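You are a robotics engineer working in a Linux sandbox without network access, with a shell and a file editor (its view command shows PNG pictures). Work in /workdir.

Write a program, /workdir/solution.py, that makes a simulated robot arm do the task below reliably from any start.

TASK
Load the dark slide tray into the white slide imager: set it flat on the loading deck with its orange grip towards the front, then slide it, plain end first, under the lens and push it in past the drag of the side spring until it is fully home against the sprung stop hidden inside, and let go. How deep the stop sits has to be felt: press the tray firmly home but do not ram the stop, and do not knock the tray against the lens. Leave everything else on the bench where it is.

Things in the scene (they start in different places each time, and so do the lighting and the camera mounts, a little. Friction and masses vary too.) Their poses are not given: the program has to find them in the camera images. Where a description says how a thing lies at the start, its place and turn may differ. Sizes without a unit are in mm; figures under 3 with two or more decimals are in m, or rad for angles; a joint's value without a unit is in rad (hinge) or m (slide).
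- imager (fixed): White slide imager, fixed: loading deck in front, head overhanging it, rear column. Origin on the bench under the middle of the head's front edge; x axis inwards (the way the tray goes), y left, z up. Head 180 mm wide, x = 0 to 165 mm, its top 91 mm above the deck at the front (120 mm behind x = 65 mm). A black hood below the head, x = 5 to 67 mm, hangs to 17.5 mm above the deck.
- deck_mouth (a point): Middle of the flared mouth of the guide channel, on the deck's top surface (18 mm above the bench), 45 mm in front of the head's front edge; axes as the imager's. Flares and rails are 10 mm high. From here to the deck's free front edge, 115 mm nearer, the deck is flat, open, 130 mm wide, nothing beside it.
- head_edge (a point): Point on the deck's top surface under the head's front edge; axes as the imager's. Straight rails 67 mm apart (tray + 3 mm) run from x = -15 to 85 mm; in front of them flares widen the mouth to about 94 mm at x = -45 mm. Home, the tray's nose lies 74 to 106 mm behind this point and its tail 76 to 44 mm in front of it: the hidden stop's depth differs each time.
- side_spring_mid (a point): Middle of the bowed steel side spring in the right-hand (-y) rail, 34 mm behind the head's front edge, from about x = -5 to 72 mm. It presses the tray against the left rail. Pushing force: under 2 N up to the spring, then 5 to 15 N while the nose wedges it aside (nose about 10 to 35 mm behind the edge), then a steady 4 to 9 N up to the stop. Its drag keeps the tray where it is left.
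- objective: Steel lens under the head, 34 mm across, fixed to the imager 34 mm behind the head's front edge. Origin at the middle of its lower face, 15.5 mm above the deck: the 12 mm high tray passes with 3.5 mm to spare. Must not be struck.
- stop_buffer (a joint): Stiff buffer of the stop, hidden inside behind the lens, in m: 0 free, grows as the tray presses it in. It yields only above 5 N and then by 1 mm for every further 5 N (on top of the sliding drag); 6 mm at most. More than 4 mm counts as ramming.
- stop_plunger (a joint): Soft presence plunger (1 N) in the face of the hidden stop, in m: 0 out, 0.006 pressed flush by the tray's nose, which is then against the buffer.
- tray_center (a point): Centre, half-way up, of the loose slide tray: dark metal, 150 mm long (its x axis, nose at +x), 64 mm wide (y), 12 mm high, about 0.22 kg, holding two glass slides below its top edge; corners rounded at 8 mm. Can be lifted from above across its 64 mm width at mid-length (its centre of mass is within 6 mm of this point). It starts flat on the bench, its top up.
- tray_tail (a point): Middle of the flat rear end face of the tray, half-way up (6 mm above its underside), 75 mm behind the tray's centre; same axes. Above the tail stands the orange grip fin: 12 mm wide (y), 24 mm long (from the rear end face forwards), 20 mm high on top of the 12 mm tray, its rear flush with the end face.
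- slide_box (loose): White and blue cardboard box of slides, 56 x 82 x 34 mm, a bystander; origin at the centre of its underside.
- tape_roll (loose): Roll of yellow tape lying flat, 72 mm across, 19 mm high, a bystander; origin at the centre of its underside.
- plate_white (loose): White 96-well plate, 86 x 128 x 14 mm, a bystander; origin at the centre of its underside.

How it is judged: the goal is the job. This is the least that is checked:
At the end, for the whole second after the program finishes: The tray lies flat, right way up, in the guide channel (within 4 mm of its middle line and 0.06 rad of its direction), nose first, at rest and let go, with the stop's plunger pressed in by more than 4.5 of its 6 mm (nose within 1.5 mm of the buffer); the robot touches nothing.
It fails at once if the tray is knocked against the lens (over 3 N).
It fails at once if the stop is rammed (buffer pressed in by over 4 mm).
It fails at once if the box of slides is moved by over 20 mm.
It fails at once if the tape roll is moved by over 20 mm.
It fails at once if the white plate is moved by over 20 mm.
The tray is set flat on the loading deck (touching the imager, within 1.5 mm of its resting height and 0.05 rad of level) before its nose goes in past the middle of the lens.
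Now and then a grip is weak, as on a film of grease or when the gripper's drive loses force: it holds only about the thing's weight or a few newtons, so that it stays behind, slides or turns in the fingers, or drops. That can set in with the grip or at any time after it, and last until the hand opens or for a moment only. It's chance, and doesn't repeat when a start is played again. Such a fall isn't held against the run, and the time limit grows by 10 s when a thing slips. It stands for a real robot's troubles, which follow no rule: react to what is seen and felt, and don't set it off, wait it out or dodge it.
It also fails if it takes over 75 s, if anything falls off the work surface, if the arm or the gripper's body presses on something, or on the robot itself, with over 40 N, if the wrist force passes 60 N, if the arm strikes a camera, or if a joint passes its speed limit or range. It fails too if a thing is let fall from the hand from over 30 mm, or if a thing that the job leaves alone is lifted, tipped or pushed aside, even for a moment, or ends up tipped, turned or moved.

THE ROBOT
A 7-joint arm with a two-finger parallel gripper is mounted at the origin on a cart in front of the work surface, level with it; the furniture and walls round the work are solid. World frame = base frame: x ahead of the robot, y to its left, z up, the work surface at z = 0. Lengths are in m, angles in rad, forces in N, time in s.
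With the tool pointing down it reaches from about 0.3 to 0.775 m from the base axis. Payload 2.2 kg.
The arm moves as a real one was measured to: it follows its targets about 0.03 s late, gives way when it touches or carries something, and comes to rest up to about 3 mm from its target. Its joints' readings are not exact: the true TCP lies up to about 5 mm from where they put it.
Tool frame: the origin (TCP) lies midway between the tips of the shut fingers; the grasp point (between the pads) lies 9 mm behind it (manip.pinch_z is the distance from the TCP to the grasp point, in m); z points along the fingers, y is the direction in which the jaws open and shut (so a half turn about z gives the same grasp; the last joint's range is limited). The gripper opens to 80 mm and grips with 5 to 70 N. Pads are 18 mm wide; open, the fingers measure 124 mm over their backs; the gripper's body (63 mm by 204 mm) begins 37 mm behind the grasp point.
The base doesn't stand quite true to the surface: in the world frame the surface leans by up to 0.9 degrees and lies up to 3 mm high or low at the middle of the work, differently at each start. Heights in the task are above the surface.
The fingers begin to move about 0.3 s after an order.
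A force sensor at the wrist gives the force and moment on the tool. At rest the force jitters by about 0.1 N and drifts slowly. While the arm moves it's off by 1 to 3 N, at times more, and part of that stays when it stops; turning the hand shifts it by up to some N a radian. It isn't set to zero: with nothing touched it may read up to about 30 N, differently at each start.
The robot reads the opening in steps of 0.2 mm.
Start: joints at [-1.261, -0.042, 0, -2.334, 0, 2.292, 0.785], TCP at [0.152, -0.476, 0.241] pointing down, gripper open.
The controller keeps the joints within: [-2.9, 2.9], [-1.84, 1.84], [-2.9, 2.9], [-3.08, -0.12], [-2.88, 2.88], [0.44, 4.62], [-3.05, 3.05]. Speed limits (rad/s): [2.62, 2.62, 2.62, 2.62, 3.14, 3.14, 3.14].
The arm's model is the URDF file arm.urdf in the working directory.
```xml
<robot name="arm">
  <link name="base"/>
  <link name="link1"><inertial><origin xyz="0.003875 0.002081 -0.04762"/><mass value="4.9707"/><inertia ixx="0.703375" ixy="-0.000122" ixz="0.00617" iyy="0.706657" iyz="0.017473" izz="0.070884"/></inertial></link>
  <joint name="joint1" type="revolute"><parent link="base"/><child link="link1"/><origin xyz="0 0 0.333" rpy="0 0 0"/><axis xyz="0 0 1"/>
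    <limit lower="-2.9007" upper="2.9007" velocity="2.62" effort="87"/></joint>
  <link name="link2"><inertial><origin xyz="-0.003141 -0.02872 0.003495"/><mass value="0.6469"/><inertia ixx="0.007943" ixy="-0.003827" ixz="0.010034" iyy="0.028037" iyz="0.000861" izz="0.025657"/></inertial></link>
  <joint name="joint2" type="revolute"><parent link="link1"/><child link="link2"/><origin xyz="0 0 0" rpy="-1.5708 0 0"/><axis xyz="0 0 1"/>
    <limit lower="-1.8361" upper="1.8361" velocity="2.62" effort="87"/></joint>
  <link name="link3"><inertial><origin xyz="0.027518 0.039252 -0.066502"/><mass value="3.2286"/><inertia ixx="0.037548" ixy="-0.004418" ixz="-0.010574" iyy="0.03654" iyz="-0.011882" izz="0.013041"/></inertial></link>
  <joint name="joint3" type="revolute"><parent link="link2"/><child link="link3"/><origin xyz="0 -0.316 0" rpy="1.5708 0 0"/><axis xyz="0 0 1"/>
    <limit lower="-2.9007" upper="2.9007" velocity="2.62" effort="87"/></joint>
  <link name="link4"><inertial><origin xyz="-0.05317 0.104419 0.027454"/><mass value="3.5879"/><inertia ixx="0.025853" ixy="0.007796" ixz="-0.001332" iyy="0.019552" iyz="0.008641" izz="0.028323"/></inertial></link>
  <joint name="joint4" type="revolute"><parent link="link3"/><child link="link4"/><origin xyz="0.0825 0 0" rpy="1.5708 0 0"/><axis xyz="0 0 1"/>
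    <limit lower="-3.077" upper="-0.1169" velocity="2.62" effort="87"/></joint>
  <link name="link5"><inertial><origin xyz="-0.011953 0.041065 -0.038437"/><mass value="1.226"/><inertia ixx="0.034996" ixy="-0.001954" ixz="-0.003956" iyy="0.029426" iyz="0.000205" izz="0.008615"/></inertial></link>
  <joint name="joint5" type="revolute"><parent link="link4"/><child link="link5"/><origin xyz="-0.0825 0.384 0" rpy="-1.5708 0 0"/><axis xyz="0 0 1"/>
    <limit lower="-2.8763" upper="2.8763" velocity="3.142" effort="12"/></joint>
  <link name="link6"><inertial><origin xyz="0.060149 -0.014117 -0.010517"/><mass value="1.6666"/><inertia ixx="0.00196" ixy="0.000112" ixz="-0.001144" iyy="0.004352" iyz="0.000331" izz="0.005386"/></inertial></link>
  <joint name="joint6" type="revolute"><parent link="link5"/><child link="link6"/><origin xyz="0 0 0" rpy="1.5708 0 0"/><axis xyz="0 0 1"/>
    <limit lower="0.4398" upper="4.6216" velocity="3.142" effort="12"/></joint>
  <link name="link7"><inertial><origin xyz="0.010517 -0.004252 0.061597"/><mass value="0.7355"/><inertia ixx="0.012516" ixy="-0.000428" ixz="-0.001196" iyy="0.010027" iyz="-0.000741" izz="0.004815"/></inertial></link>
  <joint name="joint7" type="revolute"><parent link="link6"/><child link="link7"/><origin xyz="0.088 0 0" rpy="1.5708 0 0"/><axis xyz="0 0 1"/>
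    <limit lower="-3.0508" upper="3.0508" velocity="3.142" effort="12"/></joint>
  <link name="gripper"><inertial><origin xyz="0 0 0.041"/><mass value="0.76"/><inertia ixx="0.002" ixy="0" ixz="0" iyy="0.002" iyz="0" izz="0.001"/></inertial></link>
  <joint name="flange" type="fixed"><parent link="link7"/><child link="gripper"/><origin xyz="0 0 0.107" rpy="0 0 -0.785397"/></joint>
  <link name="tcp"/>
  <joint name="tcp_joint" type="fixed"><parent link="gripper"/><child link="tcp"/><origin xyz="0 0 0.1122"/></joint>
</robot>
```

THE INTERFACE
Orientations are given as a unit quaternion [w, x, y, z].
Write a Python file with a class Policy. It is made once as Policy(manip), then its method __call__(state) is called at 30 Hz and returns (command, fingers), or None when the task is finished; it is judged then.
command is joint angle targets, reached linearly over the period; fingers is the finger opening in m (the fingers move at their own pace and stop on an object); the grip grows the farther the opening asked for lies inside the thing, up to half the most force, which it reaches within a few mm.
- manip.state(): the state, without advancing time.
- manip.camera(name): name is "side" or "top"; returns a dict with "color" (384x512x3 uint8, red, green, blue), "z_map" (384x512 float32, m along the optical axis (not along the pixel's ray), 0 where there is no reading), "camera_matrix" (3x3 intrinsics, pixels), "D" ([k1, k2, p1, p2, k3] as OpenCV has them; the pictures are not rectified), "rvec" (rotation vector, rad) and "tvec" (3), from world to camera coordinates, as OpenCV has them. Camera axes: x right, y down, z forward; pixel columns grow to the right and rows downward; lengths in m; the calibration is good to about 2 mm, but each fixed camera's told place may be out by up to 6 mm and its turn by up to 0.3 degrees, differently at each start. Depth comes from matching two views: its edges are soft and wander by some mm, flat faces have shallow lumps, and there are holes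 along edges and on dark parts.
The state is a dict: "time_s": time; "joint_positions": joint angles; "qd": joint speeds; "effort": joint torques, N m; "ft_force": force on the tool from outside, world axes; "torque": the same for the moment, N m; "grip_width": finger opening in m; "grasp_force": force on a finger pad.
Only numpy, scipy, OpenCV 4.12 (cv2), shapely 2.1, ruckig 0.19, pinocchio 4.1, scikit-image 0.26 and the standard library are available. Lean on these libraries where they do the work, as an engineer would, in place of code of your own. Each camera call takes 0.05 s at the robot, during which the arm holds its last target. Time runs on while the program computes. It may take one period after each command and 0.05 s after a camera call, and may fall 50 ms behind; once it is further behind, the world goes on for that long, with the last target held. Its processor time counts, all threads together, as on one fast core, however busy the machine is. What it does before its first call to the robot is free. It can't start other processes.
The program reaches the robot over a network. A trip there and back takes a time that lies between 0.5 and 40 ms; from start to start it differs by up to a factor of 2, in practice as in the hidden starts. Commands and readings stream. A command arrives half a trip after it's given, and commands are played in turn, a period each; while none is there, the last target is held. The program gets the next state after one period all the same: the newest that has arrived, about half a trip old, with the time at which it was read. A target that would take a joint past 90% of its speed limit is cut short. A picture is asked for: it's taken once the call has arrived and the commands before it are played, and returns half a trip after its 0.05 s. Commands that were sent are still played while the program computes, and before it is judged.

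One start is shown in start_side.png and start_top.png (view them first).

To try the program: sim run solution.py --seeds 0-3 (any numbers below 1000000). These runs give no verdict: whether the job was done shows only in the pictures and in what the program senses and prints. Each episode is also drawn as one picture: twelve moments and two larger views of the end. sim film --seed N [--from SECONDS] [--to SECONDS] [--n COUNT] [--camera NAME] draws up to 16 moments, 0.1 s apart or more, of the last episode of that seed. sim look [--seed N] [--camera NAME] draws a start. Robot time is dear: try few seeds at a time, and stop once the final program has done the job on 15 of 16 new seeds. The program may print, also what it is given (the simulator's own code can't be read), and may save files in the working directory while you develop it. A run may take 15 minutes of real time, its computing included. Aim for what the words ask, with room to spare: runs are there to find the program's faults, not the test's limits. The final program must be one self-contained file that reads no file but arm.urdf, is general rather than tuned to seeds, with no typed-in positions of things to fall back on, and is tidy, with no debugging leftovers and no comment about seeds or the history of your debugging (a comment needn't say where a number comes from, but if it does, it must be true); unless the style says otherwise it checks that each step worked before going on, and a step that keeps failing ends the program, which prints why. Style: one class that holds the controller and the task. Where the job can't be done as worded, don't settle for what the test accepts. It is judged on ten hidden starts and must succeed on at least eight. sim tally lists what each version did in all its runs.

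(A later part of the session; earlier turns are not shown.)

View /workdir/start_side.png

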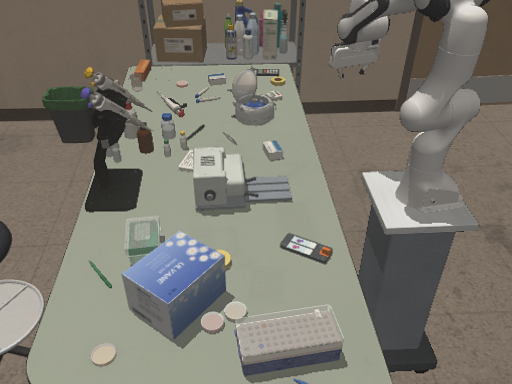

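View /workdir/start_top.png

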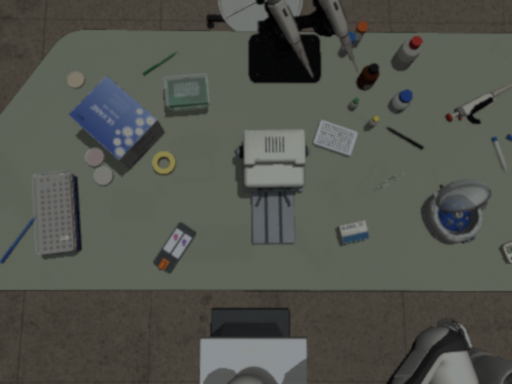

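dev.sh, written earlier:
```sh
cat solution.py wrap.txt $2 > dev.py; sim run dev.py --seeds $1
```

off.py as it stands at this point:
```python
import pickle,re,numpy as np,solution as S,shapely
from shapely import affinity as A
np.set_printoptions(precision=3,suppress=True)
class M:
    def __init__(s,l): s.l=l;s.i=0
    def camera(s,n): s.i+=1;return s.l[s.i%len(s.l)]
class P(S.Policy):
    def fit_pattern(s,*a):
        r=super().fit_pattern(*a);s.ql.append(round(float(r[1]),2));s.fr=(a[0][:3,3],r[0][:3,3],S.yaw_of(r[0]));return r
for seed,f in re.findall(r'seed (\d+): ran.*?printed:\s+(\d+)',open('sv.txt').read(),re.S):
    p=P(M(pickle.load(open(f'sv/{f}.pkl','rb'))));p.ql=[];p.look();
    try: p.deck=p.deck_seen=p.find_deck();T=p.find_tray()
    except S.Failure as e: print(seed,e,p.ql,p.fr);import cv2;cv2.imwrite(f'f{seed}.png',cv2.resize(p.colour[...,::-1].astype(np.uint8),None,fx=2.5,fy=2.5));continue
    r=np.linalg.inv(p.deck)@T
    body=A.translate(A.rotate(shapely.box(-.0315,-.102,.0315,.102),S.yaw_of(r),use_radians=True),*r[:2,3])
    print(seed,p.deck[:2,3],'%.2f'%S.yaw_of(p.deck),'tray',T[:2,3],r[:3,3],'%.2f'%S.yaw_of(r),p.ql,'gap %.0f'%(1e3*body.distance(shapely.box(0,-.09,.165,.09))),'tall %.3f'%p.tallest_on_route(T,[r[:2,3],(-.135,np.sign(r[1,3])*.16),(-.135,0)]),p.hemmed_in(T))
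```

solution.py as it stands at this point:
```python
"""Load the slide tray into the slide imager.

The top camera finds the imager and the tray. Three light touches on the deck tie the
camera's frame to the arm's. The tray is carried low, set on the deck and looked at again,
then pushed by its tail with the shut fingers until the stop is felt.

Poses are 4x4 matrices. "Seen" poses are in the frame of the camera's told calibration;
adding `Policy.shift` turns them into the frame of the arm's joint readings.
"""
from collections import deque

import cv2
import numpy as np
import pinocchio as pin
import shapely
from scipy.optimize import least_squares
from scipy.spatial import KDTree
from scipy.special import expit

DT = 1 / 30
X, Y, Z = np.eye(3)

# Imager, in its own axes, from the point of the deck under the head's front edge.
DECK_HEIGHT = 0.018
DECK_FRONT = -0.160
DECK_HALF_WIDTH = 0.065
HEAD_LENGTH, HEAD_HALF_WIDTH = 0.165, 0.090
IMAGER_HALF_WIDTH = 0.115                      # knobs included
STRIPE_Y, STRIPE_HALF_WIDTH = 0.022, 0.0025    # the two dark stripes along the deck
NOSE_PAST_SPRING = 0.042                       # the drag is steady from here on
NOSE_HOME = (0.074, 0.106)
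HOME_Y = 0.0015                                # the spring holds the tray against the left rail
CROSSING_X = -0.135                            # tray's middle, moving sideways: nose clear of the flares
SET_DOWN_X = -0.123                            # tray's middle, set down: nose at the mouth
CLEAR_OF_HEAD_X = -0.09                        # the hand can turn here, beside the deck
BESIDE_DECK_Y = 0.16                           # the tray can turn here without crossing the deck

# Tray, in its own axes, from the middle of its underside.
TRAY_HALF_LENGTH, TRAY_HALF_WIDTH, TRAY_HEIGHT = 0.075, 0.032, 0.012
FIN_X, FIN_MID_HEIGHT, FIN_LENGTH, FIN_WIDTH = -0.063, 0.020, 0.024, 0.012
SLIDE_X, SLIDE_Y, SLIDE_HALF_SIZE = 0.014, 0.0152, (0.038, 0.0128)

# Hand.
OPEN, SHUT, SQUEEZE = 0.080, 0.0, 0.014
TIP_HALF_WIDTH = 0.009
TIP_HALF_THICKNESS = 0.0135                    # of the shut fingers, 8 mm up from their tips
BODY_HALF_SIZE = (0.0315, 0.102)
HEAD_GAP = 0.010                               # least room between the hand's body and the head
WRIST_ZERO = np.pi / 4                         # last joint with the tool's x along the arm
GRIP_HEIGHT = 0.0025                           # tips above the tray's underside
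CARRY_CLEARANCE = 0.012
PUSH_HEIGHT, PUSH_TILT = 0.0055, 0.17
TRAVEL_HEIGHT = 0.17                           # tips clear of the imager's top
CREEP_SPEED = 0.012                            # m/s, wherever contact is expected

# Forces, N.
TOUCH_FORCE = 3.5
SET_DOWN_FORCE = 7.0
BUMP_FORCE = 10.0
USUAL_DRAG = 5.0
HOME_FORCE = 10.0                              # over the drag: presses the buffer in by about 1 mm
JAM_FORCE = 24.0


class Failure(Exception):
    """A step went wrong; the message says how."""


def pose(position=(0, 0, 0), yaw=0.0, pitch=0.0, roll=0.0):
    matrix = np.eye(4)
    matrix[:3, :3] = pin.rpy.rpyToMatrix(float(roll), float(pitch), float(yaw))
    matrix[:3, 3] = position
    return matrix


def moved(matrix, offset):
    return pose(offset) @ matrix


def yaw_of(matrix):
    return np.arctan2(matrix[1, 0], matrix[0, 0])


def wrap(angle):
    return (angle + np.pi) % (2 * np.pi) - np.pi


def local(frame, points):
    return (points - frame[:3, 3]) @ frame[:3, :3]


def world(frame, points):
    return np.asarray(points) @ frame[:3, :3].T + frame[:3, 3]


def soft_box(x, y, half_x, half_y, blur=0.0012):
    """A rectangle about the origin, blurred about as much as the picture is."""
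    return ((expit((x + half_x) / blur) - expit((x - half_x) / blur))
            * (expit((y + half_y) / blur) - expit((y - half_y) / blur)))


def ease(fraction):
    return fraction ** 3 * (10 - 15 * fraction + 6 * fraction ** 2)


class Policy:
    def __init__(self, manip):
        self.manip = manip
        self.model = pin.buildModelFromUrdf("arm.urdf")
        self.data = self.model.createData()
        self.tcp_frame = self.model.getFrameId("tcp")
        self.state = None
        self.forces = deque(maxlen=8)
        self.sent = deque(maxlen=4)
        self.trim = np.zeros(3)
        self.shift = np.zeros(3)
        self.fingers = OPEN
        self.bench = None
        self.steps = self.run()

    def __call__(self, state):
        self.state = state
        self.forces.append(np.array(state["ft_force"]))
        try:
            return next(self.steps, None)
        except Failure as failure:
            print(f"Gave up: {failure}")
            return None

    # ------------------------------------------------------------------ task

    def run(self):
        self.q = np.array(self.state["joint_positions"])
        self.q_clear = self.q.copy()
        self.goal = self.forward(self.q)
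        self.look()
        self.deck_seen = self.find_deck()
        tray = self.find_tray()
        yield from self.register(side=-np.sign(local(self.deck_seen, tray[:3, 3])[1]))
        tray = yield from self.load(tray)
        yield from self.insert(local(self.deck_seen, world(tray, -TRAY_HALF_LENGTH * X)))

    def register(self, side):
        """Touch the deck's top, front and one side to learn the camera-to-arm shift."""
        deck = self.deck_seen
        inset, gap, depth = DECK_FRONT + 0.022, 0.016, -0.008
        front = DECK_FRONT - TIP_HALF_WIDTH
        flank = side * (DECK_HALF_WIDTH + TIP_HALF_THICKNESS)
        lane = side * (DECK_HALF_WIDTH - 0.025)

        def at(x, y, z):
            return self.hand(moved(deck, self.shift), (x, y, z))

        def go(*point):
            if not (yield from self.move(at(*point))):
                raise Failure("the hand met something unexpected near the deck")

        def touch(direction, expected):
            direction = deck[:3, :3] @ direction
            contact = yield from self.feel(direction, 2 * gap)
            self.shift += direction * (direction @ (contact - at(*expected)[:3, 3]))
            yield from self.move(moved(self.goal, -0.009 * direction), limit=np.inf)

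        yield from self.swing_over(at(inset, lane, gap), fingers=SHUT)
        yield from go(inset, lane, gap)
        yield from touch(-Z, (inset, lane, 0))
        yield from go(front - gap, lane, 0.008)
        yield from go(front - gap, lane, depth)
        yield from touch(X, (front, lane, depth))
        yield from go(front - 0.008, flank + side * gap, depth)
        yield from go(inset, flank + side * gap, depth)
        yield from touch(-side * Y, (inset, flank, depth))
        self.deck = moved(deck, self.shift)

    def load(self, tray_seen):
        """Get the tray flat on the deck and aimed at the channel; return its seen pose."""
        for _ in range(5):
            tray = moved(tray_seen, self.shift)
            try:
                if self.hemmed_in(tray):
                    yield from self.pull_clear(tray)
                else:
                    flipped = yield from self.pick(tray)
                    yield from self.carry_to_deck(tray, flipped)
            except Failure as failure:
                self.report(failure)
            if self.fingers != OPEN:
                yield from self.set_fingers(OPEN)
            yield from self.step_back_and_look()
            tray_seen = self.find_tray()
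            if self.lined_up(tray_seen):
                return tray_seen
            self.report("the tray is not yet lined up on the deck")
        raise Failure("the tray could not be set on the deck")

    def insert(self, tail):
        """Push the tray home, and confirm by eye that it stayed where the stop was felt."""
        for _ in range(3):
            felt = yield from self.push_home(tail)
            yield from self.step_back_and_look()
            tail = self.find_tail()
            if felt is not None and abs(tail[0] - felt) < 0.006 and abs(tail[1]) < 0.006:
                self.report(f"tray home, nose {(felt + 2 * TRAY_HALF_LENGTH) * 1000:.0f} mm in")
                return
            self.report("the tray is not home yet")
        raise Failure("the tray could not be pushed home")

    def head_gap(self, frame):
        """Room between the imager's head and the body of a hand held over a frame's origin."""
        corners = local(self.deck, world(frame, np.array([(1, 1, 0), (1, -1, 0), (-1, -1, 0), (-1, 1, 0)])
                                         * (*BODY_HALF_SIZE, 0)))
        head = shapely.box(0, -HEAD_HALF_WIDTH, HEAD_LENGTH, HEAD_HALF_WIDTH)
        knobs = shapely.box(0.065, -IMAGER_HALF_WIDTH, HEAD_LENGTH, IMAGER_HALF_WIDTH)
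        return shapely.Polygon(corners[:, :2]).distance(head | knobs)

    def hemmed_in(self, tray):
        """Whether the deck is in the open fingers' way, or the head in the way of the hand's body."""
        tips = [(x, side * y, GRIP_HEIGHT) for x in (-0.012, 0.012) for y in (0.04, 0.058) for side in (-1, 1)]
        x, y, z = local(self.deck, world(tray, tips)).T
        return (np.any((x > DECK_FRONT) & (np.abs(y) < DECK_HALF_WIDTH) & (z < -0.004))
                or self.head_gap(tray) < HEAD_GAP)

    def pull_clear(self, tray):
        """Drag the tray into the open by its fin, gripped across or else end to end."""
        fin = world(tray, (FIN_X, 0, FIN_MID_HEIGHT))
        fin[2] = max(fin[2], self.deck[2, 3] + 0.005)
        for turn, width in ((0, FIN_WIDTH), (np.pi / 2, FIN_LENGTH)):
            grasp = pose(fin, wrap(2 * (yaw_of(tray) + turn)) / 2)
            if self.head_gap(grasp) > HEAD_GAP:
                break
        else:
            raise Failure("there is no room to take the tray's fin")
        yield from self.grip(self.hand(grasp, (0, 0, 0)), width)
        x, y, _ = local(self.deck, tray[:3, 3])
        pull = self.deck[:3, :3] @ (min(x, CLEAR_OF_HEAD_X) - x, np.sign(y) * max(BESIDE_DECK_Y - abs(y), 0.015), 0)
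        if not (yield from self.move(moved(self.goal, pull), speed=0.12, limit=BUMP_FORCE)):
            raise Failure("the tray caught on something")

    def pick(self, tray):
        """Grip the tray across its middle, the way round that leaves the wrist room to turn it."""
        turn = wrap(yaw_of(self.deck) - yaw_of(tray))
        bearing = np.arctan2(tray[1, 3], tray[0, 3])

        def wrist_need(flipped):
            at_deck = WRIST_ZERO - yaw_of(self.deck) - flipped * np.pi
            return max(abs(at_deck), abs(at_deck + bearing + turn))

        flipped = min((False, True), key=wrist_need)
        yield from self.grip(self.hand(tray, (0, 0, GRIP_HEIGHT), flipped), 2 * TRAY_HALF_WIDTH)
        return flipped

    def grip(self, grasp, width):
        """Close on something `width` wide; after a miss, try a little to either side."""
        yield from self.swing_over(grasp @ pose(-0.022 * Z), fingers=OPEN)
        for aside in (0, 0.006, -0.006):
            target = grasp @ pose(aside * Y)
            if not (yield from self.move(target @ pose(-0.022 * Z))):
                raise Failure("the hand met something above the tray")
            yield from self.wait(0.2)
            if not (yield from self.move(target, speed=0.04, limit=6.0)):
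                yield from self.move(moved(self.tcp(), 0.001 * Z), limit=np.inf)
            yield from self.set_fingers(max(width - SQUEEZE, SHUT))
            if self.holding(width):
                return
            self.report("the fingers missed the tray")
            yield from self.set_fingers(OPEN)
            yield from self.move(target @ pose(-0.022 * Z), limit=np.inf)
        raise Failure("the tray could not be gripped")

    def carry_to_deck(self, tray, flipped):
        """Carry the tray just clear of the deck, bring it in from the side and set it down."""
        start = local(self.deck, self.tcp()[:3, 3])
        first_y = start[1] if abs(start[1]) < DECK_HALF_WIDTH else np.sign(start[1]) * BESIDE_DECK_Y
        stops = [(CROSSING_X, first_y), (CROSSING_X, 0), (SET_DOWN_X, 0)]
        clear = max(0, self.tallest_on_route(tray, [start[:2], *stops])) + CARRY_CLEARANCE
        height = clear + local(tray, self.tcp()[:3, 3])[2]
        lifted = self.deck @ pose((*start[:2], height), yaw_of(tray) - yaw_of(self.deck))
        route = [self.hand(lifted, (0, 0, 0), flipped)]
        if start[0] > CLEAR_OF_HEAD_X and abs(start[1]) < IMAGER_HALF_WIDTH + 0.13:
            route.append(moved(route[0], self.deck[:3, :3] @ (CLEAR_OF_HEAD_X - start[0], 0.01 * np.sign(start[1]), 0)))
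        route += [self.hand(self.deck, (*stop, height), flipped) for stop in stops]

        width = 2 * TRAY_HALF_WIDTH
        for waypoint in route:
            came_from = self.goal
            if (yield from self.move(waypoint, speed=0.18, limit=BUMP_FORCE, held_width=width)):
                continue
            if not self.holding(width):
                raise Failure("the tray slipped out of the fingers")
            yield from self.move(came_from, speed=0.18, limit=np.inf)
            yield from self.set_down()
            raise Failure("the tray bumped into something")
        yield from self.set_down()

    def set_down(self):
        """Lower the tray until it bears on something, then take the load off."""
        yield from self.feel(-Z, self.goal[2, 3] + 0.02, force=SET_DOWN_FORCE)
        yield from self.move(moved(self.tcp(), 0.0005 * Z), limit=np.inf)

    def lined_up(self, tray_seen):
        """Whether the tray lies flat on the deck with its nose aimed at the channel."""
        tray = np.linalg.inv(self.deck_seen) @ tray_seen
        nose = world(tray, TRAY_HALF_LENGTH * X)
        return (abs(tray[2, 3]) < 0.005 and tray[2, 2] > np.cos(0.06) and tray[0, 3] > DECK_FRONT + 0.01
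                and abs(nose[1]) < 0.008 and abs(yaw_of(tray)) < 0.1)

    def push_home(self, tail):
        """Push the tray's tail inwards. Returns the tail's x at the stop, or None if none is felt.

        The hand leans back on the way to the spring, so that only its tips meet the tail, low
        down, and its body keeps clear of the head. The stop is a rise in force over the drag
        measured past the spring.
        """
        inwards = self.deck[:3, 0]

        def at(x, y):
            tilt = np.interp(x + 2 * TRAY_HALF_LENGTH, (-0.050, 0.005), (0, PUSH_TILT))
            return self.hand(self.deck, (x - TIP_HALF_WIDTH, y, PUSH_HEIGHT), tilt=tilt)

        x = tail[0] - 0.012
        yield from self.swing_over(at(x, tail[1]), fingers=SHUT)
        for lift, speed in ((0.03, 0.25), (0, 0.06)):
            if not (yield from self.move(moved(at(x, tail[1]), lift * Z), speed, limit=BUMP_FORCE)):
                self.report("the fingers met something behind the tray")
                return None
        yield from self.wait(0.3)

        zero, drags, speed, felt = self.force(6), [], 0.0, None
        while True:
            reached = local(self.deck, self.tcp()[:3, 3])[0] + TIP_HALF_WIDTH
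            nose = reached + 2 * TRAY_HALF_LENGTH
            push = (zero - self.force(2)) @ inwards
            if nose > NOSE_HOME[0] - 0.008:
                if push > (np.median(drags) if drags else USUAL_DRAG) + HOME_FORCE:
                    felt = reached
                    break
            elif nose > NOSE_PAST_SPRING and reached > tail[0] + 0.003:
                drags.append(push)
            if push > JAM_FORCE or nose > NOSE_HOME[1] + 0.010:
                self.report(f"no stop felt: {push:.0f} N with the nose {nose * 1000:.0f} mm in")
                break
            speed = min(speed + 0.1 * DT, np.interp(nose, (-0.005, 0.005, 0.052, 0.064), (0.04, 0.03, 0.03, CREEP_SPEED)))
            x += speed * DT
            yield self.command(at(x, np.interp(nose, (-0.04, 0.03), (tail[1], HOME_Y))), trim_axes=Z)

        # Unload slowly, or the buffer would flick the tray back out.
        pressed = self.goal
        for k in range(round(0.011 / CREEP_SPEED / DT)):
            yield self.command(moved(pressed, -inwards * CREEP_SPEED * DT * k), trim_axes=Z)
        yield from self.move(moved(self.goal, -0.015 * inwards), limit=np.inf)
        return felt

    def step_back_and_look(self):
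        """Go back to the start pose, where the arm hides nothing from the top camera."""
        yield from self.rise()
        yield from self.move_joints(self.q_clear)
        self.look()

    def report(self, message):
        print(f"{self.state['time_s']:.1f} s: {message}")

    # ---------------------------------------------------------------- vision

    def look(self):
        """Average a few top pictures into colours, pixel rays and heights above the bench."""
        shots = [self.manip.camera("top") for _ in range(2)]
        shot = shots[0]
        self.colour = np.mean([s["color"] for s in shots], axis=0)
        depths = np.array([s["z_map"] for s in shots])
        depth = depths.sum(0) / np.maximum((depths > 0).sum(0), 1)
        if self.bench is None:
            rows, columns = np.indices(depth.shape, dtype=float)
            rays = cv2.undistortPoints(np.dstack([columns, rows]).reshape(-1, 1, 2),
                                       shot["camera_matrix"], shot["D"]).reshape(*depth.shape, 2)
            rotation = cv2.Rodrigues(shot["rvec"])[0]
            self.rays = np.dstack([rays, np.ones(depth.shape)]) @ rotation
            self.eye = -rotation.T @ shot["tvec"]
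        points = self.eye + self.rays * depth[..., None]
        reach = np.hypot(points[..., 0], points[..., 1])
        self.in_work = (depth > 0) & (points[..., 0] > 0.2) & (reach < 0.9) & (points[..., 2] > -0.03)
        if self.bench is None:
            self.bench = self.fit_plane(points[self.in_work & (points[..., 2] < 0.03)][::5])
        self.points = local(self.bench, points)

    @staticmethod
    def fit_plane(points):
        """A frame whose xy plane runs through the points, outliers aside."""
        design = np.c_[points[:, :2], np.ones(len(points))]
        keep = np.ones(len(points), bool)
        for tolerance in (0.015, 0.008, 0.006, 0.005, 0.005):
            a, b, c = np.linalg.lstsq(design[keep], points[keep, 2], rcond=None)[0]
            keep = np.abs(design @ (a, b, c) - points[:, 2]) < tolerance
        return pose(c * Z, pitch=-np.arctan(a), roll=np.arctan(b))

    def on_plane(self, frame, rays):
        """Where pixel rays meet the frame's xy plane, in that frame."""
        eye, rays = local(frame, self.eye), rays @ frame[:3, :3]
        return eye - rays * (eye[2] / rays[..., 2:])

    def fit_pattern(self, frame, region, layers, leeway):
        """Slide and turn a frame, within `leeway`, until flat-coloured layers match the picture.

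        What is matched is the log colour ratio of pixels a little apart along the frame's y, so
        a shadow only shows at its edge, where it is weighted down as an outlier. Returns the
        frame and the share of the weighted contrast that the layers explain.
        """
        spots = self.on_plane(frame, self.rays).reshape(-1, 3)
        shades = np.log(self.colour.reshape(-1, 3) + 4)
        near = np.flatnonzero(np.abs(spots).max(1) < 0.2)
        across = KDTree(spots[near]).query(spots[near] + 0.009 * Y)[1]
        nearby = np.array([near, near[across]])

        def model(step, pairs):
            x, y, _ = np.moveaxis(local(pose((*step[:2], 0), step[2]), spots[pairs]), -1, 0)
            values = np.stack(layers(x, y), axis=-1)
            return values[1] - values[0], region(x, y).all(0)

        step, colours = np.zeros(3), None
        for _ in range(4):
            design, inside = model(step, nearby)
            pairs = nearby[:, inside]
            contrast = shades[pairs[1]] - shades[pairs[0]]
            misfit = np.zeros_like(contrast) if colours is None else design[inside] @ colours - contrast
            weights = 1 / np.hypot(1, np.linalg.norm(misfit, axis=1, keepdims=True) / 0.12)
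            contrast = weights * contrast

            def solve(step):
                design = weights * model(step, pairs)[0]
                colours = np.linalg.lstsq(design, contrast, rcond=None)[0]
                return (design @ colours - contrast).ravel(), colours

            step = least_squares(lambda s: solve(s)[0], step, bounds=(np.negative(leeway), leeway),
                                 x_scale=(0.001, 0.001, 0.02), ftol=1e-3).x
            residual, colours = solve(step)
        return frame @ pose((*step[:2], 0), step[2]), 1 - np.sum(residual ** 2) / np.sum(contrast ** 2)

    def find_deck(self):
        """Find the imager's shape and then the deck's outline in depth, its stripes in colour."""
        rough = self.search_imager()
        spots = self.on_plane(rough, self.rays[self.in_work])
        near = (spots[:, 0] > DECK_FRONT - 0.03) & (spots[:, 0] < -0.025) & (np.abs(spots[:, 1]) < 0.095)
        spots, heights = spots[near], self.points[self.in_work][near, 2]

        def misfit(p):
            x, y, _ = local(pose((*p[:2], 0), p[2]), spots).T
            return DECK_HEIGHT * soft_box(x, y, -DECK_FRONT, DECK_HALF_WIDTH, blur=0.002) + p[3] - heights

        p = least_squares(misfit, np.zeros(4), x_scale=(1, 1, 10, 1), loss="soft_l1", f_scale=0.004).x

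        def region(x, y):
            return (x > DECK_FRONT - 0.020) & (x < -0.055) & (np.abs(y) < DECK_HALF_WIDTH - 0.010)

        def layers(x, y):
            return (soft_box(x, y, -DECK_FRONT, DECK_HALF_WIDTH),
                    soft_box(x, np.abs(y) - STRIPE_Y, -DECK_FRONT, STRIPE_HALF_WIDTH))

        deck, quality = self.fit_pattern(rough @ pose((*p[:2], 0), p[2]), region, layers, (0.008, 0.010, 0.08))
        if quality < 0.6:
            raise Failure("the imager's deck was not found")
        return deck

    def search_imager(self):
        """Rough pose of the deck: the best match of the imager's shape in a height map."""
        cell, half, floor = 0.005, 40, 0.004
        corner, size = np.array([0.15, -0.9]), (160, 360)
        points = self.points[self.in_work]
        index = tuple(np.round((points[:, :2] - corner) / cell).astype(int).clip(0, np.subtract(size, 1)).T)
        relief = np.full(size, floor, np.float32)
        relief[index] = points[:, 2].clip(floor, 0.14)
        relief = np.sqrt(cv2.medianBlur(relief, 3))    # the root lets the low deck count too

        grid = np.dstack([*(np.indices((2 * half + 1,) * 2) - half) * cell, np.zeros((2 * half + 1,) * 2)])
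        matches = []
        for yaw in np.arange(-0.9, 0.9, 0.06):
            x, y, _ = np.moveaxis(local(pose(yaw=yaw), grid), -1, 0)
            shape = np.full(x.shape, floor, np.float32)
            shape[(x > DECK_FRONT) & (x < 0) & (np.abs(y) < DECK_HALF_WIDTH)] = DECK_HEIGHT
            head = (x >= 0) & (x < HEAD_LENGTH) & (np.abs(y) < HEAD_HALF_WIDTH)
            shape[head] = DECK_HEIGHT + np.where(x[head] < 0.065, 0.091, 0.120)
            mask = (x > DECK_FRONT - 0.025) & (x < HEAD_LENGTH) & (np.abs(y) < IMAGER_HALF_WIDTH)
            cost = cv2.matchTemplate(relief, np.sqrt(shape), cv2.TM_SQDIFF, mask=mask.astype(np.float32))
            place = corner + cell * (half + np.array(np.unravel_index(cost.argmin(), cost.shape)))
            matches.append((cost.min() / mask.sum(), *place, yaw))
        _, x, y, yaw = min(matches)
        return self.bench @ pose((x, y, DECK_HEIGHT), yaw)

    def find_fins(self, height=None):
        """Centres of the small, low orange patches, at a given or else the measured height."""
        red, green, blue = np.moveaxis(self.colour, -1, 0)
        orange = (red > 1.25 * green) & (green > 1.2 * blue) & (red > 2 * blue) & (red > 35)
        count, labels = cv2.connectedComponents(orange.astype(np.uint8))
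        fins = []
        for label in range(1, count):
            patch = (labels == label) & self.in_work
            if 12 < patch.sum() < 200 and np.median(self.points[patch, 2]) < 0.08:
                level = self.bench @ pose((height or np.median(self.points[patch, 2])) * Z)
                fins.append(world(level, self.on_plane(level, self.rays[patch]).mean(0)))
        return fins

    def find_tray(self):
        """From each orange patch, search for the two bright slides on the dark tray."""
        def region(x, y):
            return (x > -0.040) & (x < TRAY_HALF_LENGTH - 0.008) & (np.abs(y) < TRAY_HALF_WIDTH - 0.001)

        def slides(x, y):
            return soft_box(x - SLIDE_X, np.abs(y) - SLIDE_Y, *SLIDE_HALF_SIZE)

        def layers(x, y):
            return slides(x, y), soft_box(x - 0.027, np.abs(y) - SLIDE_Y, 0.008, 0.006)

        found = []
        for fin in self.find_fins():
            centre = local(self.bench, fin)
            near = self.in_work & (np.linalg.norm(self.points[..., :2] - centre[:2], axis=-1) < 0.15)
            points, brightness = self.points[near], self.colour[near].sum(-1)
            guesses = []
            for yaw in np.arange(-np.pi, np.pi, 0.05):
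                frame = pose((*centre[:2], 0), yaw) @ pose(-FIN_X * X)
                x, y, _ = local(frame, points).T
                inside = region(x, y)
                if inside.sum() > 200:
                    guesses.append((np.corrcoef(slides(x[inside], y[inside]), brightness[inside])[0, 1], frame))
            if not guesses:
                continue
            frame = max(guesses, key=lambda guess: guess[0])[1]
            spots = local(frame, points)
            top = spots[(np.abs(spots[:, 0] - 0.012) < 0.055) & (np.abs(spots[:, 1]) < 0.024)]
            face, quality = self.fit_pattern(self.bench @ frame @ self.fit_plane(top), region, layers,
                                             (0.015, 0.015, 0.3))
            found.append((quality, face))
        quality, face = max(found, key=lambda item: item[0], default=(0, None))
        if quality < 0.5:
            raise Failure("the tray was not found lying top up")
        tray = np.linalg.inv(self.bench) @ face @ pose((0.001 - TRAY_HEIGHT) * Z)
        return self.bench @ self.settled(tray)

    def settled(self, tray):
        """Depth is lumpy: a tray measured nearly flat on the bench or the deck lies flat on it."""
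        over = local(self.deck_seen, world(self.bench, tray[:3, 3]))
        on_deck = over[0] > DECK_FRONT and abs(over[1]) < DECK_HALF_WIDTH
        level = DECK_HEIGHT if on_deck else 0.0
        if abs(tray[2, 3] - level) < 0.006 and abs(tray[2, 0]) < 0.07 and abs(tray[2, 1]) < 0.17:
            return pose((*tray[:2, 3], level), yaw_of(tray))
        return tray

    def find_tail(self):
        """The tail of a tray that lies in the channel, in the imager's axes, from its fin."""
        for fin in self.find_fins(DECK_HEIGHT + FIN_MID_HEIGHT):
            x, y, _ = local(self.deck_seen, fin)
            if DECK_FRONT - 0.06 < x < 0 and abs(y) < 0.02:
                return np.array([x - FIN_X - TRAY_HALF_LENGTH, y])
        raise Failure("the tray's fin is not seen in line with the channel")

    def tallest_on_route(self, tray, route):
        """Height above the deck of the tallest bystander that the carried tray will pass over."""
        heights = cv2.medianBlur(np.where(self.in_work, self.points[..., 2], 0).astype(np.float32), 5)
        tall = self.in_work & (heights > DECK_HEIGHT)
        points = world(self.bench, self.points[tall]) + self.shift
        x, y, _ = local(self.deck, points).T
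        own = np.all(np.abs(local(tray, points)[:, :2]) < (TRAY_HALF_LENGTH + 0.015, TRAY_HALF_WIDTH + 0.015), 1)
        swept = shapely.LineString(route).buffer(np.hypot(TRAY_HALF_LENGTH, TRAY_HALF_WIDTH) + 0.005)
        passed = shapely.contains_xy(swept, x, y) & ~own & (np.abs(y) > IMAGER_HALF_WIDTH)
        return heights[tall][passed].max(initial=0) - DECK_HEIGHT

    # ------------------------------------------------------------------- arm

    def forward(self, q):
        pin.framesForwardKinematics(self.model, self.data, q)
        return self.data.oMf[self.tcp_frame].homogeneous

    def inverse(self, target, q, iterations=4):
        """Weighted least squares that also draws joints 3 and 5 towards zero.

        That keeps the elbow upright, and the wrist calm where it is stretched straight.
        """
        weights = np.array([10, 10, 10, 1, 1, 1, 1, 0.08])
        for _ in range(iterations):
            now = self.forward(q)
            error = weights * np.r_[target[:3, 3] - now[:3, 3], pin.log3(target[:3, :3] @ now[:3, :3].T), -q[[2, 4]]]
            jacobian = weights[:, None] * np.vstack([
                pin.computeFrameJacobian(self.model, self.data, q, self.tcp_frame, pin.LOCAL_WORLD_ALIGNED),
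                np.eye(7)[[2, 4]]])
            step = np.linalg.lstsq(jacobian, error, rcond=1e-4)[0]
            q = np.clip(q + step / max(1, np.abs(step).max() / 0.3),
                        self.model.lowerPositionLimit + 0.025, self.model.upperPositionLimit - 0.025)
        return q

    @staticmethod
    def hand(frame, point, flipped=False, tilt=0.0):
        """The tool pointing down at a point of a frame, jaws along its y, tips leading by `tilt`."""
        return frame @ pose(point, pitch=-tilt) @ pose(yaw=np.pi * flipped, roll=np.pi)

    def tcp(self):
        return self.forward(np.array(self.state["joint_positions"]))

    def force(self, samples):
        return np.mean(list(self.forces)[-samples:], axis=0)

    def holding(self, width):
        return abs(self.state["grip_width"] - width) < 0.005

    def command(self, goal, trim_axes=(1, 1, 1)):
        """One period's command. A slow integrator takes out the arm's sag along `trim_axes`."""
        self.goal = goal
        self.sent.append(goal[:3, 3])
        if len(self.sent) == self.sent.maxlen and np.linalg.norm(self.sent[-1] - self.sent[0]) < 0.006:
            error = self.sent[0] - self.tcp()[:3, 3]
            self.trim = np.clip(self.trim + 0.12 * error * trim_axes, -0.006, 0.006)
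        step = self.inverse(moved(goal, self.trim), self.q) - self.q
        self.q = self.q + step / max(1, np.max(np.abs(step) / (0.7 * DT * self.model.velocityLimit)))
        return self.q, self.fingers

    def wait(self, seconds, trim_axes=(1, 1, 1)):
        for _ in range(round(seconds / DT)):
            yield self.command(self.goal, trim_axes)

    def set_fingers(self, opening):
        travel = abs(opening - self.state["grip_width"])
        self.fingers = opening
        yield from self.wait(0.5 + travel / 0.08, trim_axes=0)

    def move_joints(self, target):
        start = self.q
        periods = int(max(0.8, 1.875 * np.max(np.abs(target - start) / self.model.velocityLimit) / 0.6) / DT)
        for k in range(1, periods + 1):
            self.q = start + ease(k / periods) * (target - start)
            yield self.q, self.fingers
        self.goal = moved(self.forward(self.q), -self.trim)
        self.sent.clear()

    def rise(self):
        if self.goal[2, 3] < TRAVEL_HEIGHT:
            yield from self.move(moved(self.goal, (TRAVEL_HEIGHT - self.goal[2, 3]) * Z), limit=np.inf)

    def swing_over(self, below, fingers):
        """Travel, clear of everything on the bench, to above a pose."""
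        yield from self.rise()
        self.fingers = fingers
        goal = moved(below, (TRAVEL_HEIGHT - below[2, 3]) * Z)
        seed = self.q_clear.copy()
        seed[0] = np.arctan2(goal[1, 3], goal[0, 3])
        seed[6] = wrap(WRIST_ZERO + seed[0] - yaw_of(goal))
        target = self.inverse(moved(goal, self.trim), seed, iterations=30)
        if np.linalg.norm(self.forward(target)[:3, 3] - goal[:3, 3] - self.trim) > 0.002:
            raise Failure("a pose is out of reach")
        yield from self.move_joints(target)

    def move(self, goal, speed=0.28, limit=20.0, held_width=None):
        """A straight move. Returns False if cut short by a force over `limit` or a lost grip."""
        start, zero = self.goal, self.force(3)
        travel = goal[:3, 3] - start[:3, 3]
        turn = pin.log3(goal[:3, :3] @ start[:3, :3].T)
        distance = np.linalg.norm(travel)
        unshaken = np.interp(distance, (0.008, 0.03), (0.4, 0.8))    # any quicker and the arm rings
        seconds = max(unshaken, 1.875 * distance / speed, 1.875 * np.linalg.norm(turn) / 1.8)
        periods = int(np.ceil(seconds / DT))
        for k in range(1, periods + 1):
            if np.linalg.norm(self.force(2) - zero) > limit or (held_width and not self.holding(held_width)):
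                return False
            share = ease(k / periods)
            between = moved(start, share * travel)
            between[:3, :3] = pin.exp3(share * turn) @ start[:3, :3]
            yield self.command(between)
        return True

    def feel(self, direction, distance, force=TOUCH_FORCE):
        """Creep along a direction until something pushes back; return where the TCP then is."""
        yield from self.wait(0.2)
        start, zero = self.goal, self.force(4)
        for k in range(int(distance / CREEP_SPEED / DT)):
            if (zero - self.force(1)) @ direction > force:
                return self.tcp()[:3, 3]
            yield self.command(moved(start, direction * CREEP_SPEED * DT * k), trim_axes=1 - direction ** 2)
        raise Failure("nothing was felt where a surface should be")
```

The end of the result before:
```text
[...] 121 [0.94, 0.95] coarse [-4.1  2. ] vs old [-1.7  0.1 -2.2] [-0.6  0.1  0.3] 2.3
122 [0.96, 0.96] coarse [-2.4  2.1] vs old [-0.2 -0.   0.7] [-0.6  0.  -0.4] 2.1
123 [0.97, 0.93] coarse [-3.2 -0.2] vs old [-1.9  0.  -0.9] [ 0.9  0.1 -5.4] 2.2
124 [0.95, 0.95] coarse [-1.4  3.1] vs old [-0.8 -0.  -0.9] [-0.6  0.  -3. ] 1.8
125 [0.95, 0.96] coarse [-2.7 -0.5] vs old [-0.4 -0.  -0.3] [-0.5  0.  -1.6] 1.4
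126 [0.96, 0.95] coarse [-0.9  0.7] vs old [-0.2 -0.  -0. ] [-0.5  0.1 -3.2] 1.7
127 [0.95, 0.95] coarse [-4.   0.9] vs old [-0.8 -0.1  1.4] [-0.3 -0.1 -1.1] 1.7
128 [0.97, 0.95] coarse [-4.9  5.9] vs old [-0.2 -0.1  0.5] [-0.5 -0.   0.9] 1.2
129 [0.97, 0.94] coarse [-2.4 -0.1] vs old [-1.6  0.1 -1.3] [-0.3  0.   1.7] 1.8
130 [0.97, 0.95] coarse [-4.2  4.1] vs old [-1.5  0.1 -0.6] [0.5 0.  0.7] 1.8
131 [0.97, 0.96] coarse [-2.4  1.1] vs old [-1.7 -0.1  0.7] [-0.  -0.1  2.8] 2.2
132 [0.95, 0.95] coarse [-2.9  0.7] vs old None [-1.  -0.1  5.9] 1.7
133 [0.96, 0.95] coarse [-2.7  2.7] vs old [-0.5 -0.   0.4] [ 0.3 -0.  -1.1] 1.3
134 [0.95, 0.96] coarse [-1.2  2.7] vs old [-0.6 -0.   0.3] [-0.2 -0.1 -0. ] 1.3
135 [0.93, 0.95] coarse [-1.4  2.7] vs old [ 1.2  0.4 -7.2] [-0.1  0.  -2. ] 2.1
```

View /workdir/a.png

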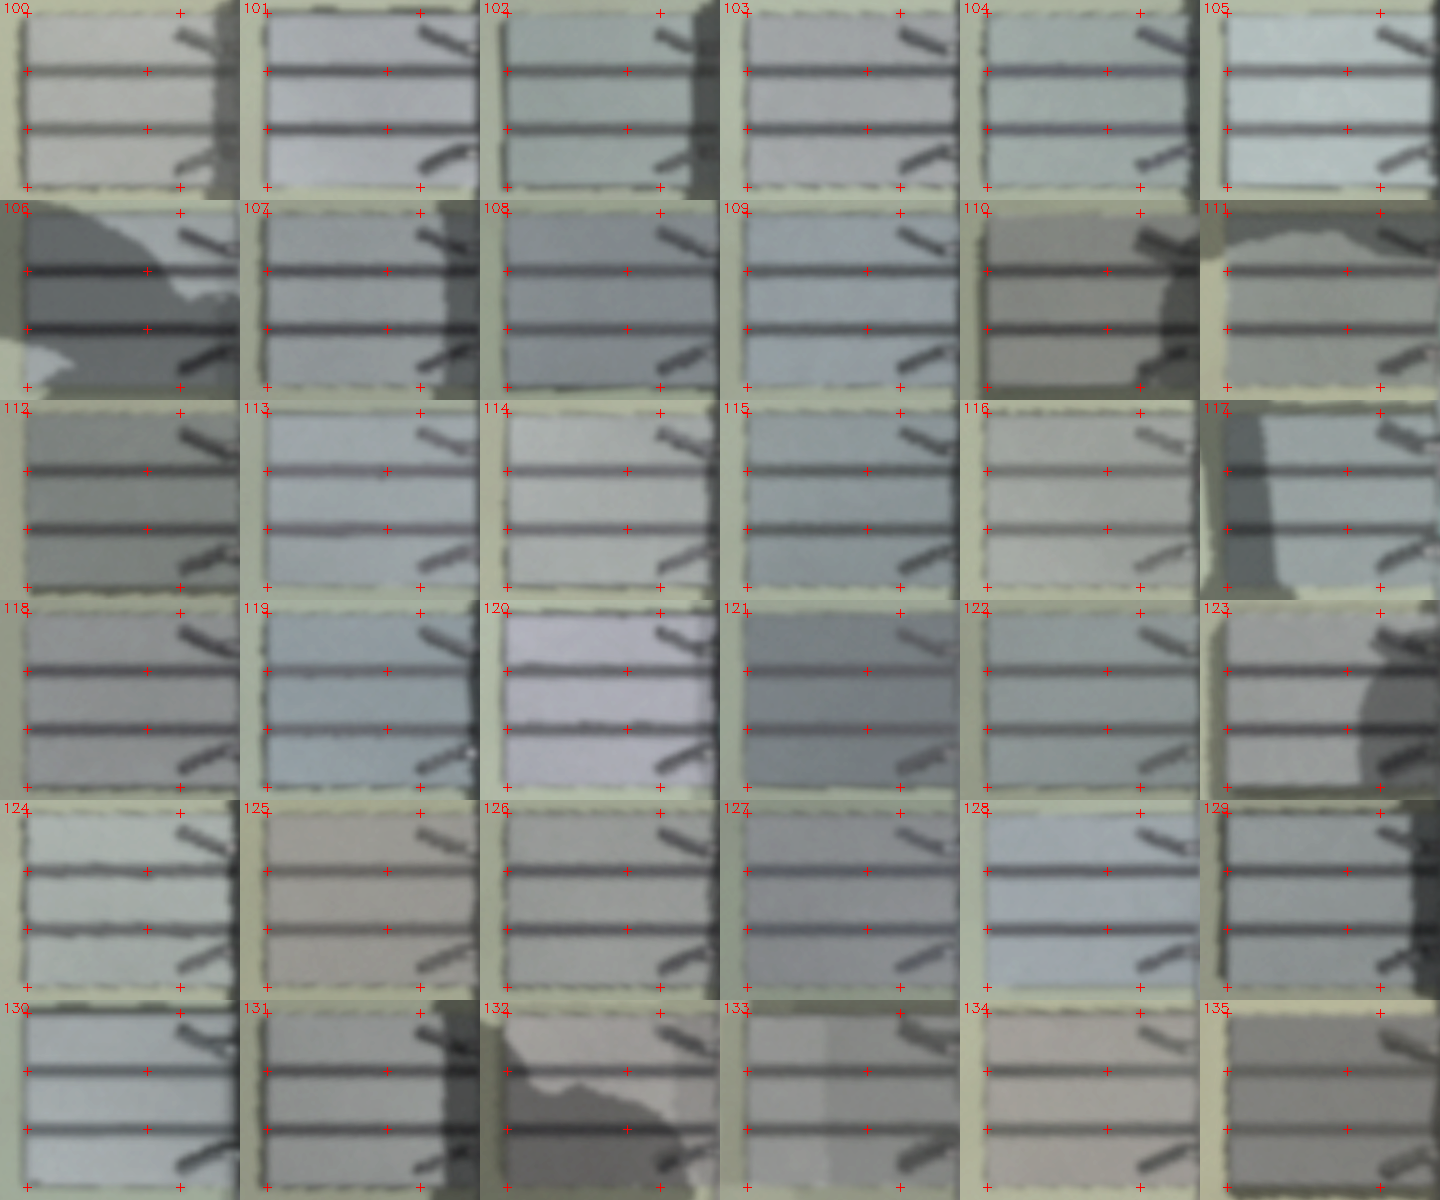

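```bash
cd /workdir; cat > off3.py <<'E'
import pickle,re,numpy as np,solution as S,shapely,cv2
from shapely import affinity as A
class M:
    def __init__(s,l): s.l=l;s.i=0
    def camera(s,n): s.i+=1;return s.l[s.i%len(s.l)]
acc=[]
for seed,f in re.findall(r'seed (\d+): ran.*?printed:\s+(\d+)',open('sv.txt').read(),re.S):
    p=S.Policy(M(pickle.load(open(f'sv/{f}.pkl','rb'))));p.look();p.deck=p.deck_seen=p.find_deck();T=p.find_tray()
    h=cv2.medianBlur(np.where(p.in_work,p.points[...,2],0).astype(np.float32),5)
    W=S.world(p.bench,p.points);d=S.local(p.deck,W);t=S.local(T,W)
    m=p.in_work&(h>.043)&~((abs(d[...,1])<.125)&(d[...,0]>-.02))
    gap=np.hypot(np.maximum(abs(t[m,0])-.0315,0),np.maximum(abs(t[m,1])-.102,0)).min();rad=np.hypot(t[m,0],t[m,1]).min()
    b=p.in_work&(h>.008)&(d[...,0]>-.2)&(d[...,0]<-.11)&(abs(d[...,1])>.08)
    print(seed,'body gap %.0f radius %.0f head %.0f'%(gap*1e3,rad*1e3,p.head_gap(T)*1e3),'room',[round((d[...,1]*s)[b&(d[...,1]*s>0)].min(initial=.5)*1e3) for s in(1,-1)],p.hemmed_in(T))
E
OMP_NUM_THREADS=1 OPENBLAS_NUM_THREADS=1 python3 off3.py
```

```text
100 body gap 28 radius 125 head 157 room [193, 288] False
101 body gap 224 radius 317 head 263 room [500, 209] False
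102 body gap 118 radius 220 head 56 room [258, 500] False
103 body gap 103 radius 199 head 264 room [289, 493] False
104 body gap 80 radius 185 head 171 room [238, 341] False
105 body gap 128 radius 229 head 213 room [159, 293] False
106 body gap 173 radius 239 head 247 room [376, 122] False
107 body gap 44 radius 144 head 269 room [500, 164] False
108 body gap 180 radius 250 head 112 room [309, 99] False
109 body gap 107 radius 153 head 325 room [364, 168] False
110 body gap 131 radius 174 head 0 room [137, 290] True
111 body gap 56 radius 160 head 273 room [440, 172] False
112 body gap 120 radius 221 head 114 room [467, 195] False
113 body gap 82 radius 156 head 186 room [347, 216] False
114 body gap 136 radius 228 head 169 room [193, 258] False
115 body gap 72 radius 176 head 173 room [500, 148] False
116 body gap 178 radius 218 head 145 room [500, 140] False
117 body gap 71 radius 154 head 147 room [267, 231] False
118 body gap 186 radius 285 head 242 room [112, 500] False
119 body gap 172 radius 253 head 103 room [92, 239] False
120 body gap 163 radius 266 head 225 room [315, 124] False
121 body gap 46 radius 111 head 149 room [500, 210] False
122 body gap 176 radius 281 head 98 room [238, 129] False
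123 body gap 178 radius 262 head 85 room [500, 500] False
124 body gap 97 radius 201 head 246 room [290, 225] False
125 body gap 146 radius 228 head 237 room [336, 145] False
126 body gap 125 radius 227 head 253 room [333, 188] False
127 body gap 79 radius 181 head 31 room [500, 223] False
128 body gap 214 radius 320 head 32 room [499, 121] False
129 body gap 64 radius 169 head 319 room [240, 325] False
130 body gap 90 radius 157 head 214 room [500, 149] False
131 body gap 27 radius 131 head 101 room [249, 500] False
132 body gap 180 radius 249 head 149 room [140, 500] False
133 body gap 107 radius 204 head 231 room [289, 195] False
134 body gap 125 radius 161 head 135 room [325, 169] False
135 body gap 167 radius 270 head 205 room [203, 194] False
```

```bash
cd /workdir; cat > ed.py <<'E'
s=open('solution.py').read()
def R(a,b):
    global s
    assert s.count(a)==1,a
    s=s.replace(a,b)
a=s.index('    def head_gap(');b=s.index('    def hemmed_in(')
s=s[:a]+s[b:]
R('''or the head in the way of the hand's body."""''','''or something tall in the way of the hand."""''')
R("or self.head_gap(tray) < HEAD_GAP)","or not self.room_for_hand(tray))")
R("if self.head_gap(grasp) > HEAD_GAP:","if self.room_for_hand(grasp):")
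R("HEAD_GAP = 0.010                               # least room between the hand's body and the head\n","BODY_HEIGHT = 0.046                            # of its underside above the tips\n")
R('''        pull = self.deck[:3, :3] @ (min(x, CLEAR_OF_HEAD_X) - x, np.sign(y) * max(BESIDE_DECK_Y - abs(y), 0.015), 0)
''','''        clear_y = np.sign(y) * np.clip(abs(y) + 0.015, BESIDE_DECK_Y, 0.24)
        pull = self.deck[:3, :3] @ np.clip((min(CLEAR_OF_HEAD_X - x, 0), clear_y - y, 0), -0.08, 0.08)
''')
a=s.index('    def tallest_on_route(');b=s.index('    # ------------------------------------------------------------------- arm')
s=s[:a]+'''    def standing(self, least):
        """Points of the last picture at least so high above the bench, in the arm's frame."""
        heights = cv2.medianBlur(np.where(self.in_work, self.points[..., 2], 0).astype(np.float32), 5)
        chosen = self.in_work & (heights > least) & (self.points[..., 2] > least / 2)
        return world(self.bench, np.c_[self.points[chosen, :2], heights[chosen]]) + self.shift

    def roomier_side(self):
        """The side of the deck's front part (+1 left, -1 right) with more free bench."""
        x, y, _ = local(self.deck_seen, self.standing(0.008)).T
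        y = y[(np.abs(x - DECK_FRONT) < 0.05) & (np.abs(y) > DECK_HALF_WIDTH + 0.015)]
        return max((1, -1), key=lambda side: np.abs(y[side * y > 0]).min(initial=1))

    def room_for_hand(self, frame):
        """Whether the hand's body fits, with the tips down at the bench under a frame's origin."""
        spots = local(pose(frame[:3, 3], yaw_of(frame)), self.standing(BODY_HEIGHT + 0.012))
        return np.sum(np.all(np.abs(spots[:, :2]) < np.add(BODY_HALF_SIZE, 0.010), axis=1)) < 3

    def tallest_on_route(self, tray, route):
        """Height above the deck of the tallest bystander that the carried tray will pass over."""
        points = self.standing(DECK_HEIGHT)
        x, y, z = local(self.deck, points).T
        own = np.all(np.abs(local(tray, points)[:, :2]) < (TRAY_HALF_LENGTH + 0.015, TRAY_HALF_WIDTH + 0.015), 1)
        swept = shapely.LineString(route).buffer(np.hypot(TRAY_HALF_LENGTH, TRAY_HALF_WIDTH) + 0.005)
        return z[shapely.contains_xy(swept, x, y) & ~own & (np.abs(y) > IMAGER_HALF_WIDTH)].max(initial=0)

'''+s[b:]
R("clear = max(0, self.tallest_on_route(tray, [start[:2], *stops])) + CARRY","clear = self.tallest_on_route(tray, [start[:2], *stops]) + CARRY")
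R("self.register(side=-np.sign(local(self.deck_seen, tray[:3, 3])[1]))","self.register()")
R("def register(self, side):","def register(self):")
R("        deck = self.deck_seen\n        inset","        deck, side = self.deck_seen, self.roomier_side()\n        inset")
R('''        deck, quality = self.fit_pattern(rough @ pose((*p[:2], 0), p[2]), region, layers, (0.008, 0.010, 0.08))
''','''        fits = [self.fit_pattern(rough @ pose((p[0], p[1] + aside, 0), p[2]), region, layers, (0.008, 0.008, 0.08))
                for aside in (-0.004, 0, 0.004)]
        deck, quality = max(fits, key=lambda fit: fit[1])
''')
R("        if quality < 0.6:\n            raise Failure(\"the imager","        if quality < 0.7:\n            raise Failure(\"the imager")
R('''        if start[0] > CLEAR_OF_HEAD_X and abs(start[1]) < IMAGER_HALF_WIDTH + 0.13:
            route.append(moved(route[0], self.deck[:3, :3] @ (CLEAR_OF_HEAD_X - start[0], 0.01 * np.sign(start[1]), 0)))
''','''        if start[0] > CLEAR_OF_HEAD_X and abs(start[1]) < IMAGER_HALF_WIDTH + 0.13:
            away = (CLEAR_OF_HEAD_X - start[0], 0.01 * np.sign(start[1]), 0)
            route.append(moved(route[0], self.deck[:3, :3] @ away))
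''')
open('solution.py','w').write(s)
E
python3 ed.py; sed -i "s/ head %.0f'%(gap\*1e3,rad\*1e3,p.head_gap(T)\*1e3)/'%(gap*1e3,rad*1e3)/; s/p.hemmed_in(T))/p.hemmed_in(T),p.roomier_side())/" off3.py; OMP_NUM_THREADS=1 OPENBLAS_NUM_THREADS=1 python3 off3.py | cut -d' ' -f1,7-; sh dev.sh 110,127,117,106
```

```text
100 room [193, 288] False -1
101 room [500, 209] False 1
102 room [258, 500] False -1
103 room [289, 493] False 1
104 room [238, 341] False -1
105 room [159, 293] False -1
106 room [376, 122] False 1
107 room [500, 164] False 1
108 room [309, 99] False 1
109 room [364, 168] False 1
110 room [137, 290] True -1
111 room [440, 172] False 1
112 room [467, 195] False 1
113 room [347, 216] False 1
114 room [193, 258] False -1
115 room [500, 148] False 1
116 room [500, 140] False 1
117 room [267, 231] False 1
118 room [112, 500] False -1
119 room [92, 239] False -1
120 room [315, 124] False 1
121 room [500, 210] False 1
122 room [238, 129] False 1
123 room [500, 500] False -1
124 room [290, 224] False 1
125 room [336, 145] False 1
126 room [333, 188] False 1
127 room [500, 223] False 1
128 room [499, 121] False 1
129 room [240, 325] False -1
130 room [500, 149] False 1
131 room [249, 500] False -1
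132 room [140, 500] False -1
133 room [289, 195] False 1
134 room [325, 169] False 1
135 room [203, 194] False 1
seed 110: ran (55.13 s, 0.6 s of it while the program computed)
  peaks (forces smoothed over 0.04 s; joint_speed as a share of its limit): {'wrist_N': 17.17, 'joint_speed': 0.62}
  printed:
      t=0.0 tray in deck [-47.2 178.3 -18. ] [-0.     0.     0.442]
      t=24.5 tray in deck [-88.  193.6 -18. ] [-0.    -0.     0.446]
    24.5 s: the tray is not yet lined up on the deck
      t=39.3 tray in deck [-124.5   -0.9   -0. ] [ 0.     0.    -0.013]
      seen nose 83.3 y 1.0
    53.7 s: tray home, nose 83 mm in
      log 15 shift [9.1 4.1 2.6]
seed 127: ran (46.39 s, 0.68 s of it while the program computed)
  peaks (forces smoothed over 0.04 s; joint_speed as a share of its limit): {'wrist_N': 14.37, 'joint_speed': 0.63}
  printed:
      t=0.0 tray in deck [ 60.1 208.3 -18. ] [-0.     0.     2.231]
      t=30.7 tray in deck [-123.8    0.5    0. ] [0. 0. 0.]
      seen nose 85.1 y 1.8
    44.9 s: tray home, nose 87 mm in
      log 14 shift [-3.9  0.4 -4. ]
seed 117: ran (46.74 s, 0.5 s of it while the program computed)
  peaks (forces smoothed over 0.04 s; joint_speed as a share of its limit): {'wrist_N': 16.08, 'joint_speed': 0.62}
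  printed:
      t=0.0 tray in deck [-98.9 319.  -18. ] [ 0.     0.    -2.721]
      t=30.3 tray in deck [-124.3    0.2    0. ] [ 0.     0.    -0.013]
      seen nose 90.3 y 1.4
    45.2 s: tray home, nose 93 mm in
      log 13 shift [ 1.2  1.  -4.3]
seed 106: ran (46.38 s, 0.49 s of it while the program computed)
  peaks (forces smoothed over 0.04 s; joint_speed as a share of its limit): {'wrist_N': 14.41, 'joint_speed': 0.67}
  printed:
      t=0.0 tray in deck [-144.4  413.2  -18. ] [ 0.     0.    -2.966]
      t=29.9 tray in deck [-120.3    0.4   -0. ] [-0.    -0.     0.007]
      seen nose 106.2 y 2.8
    44.9 s: tray home, nose 107 mm in
      log 16 shift [2.5 8.2 2.1]
seed 106 drawn, picture: /workdir/pics/film_61_106.png
seed 110 drawn, picture: /workdir/pics/film_61_110.png
seed 117 drawn, picture: /workdir/pics/film_61_117.png
seed 127 drawn, picture: /workdir/pics/film_61_127.png
4 run
```

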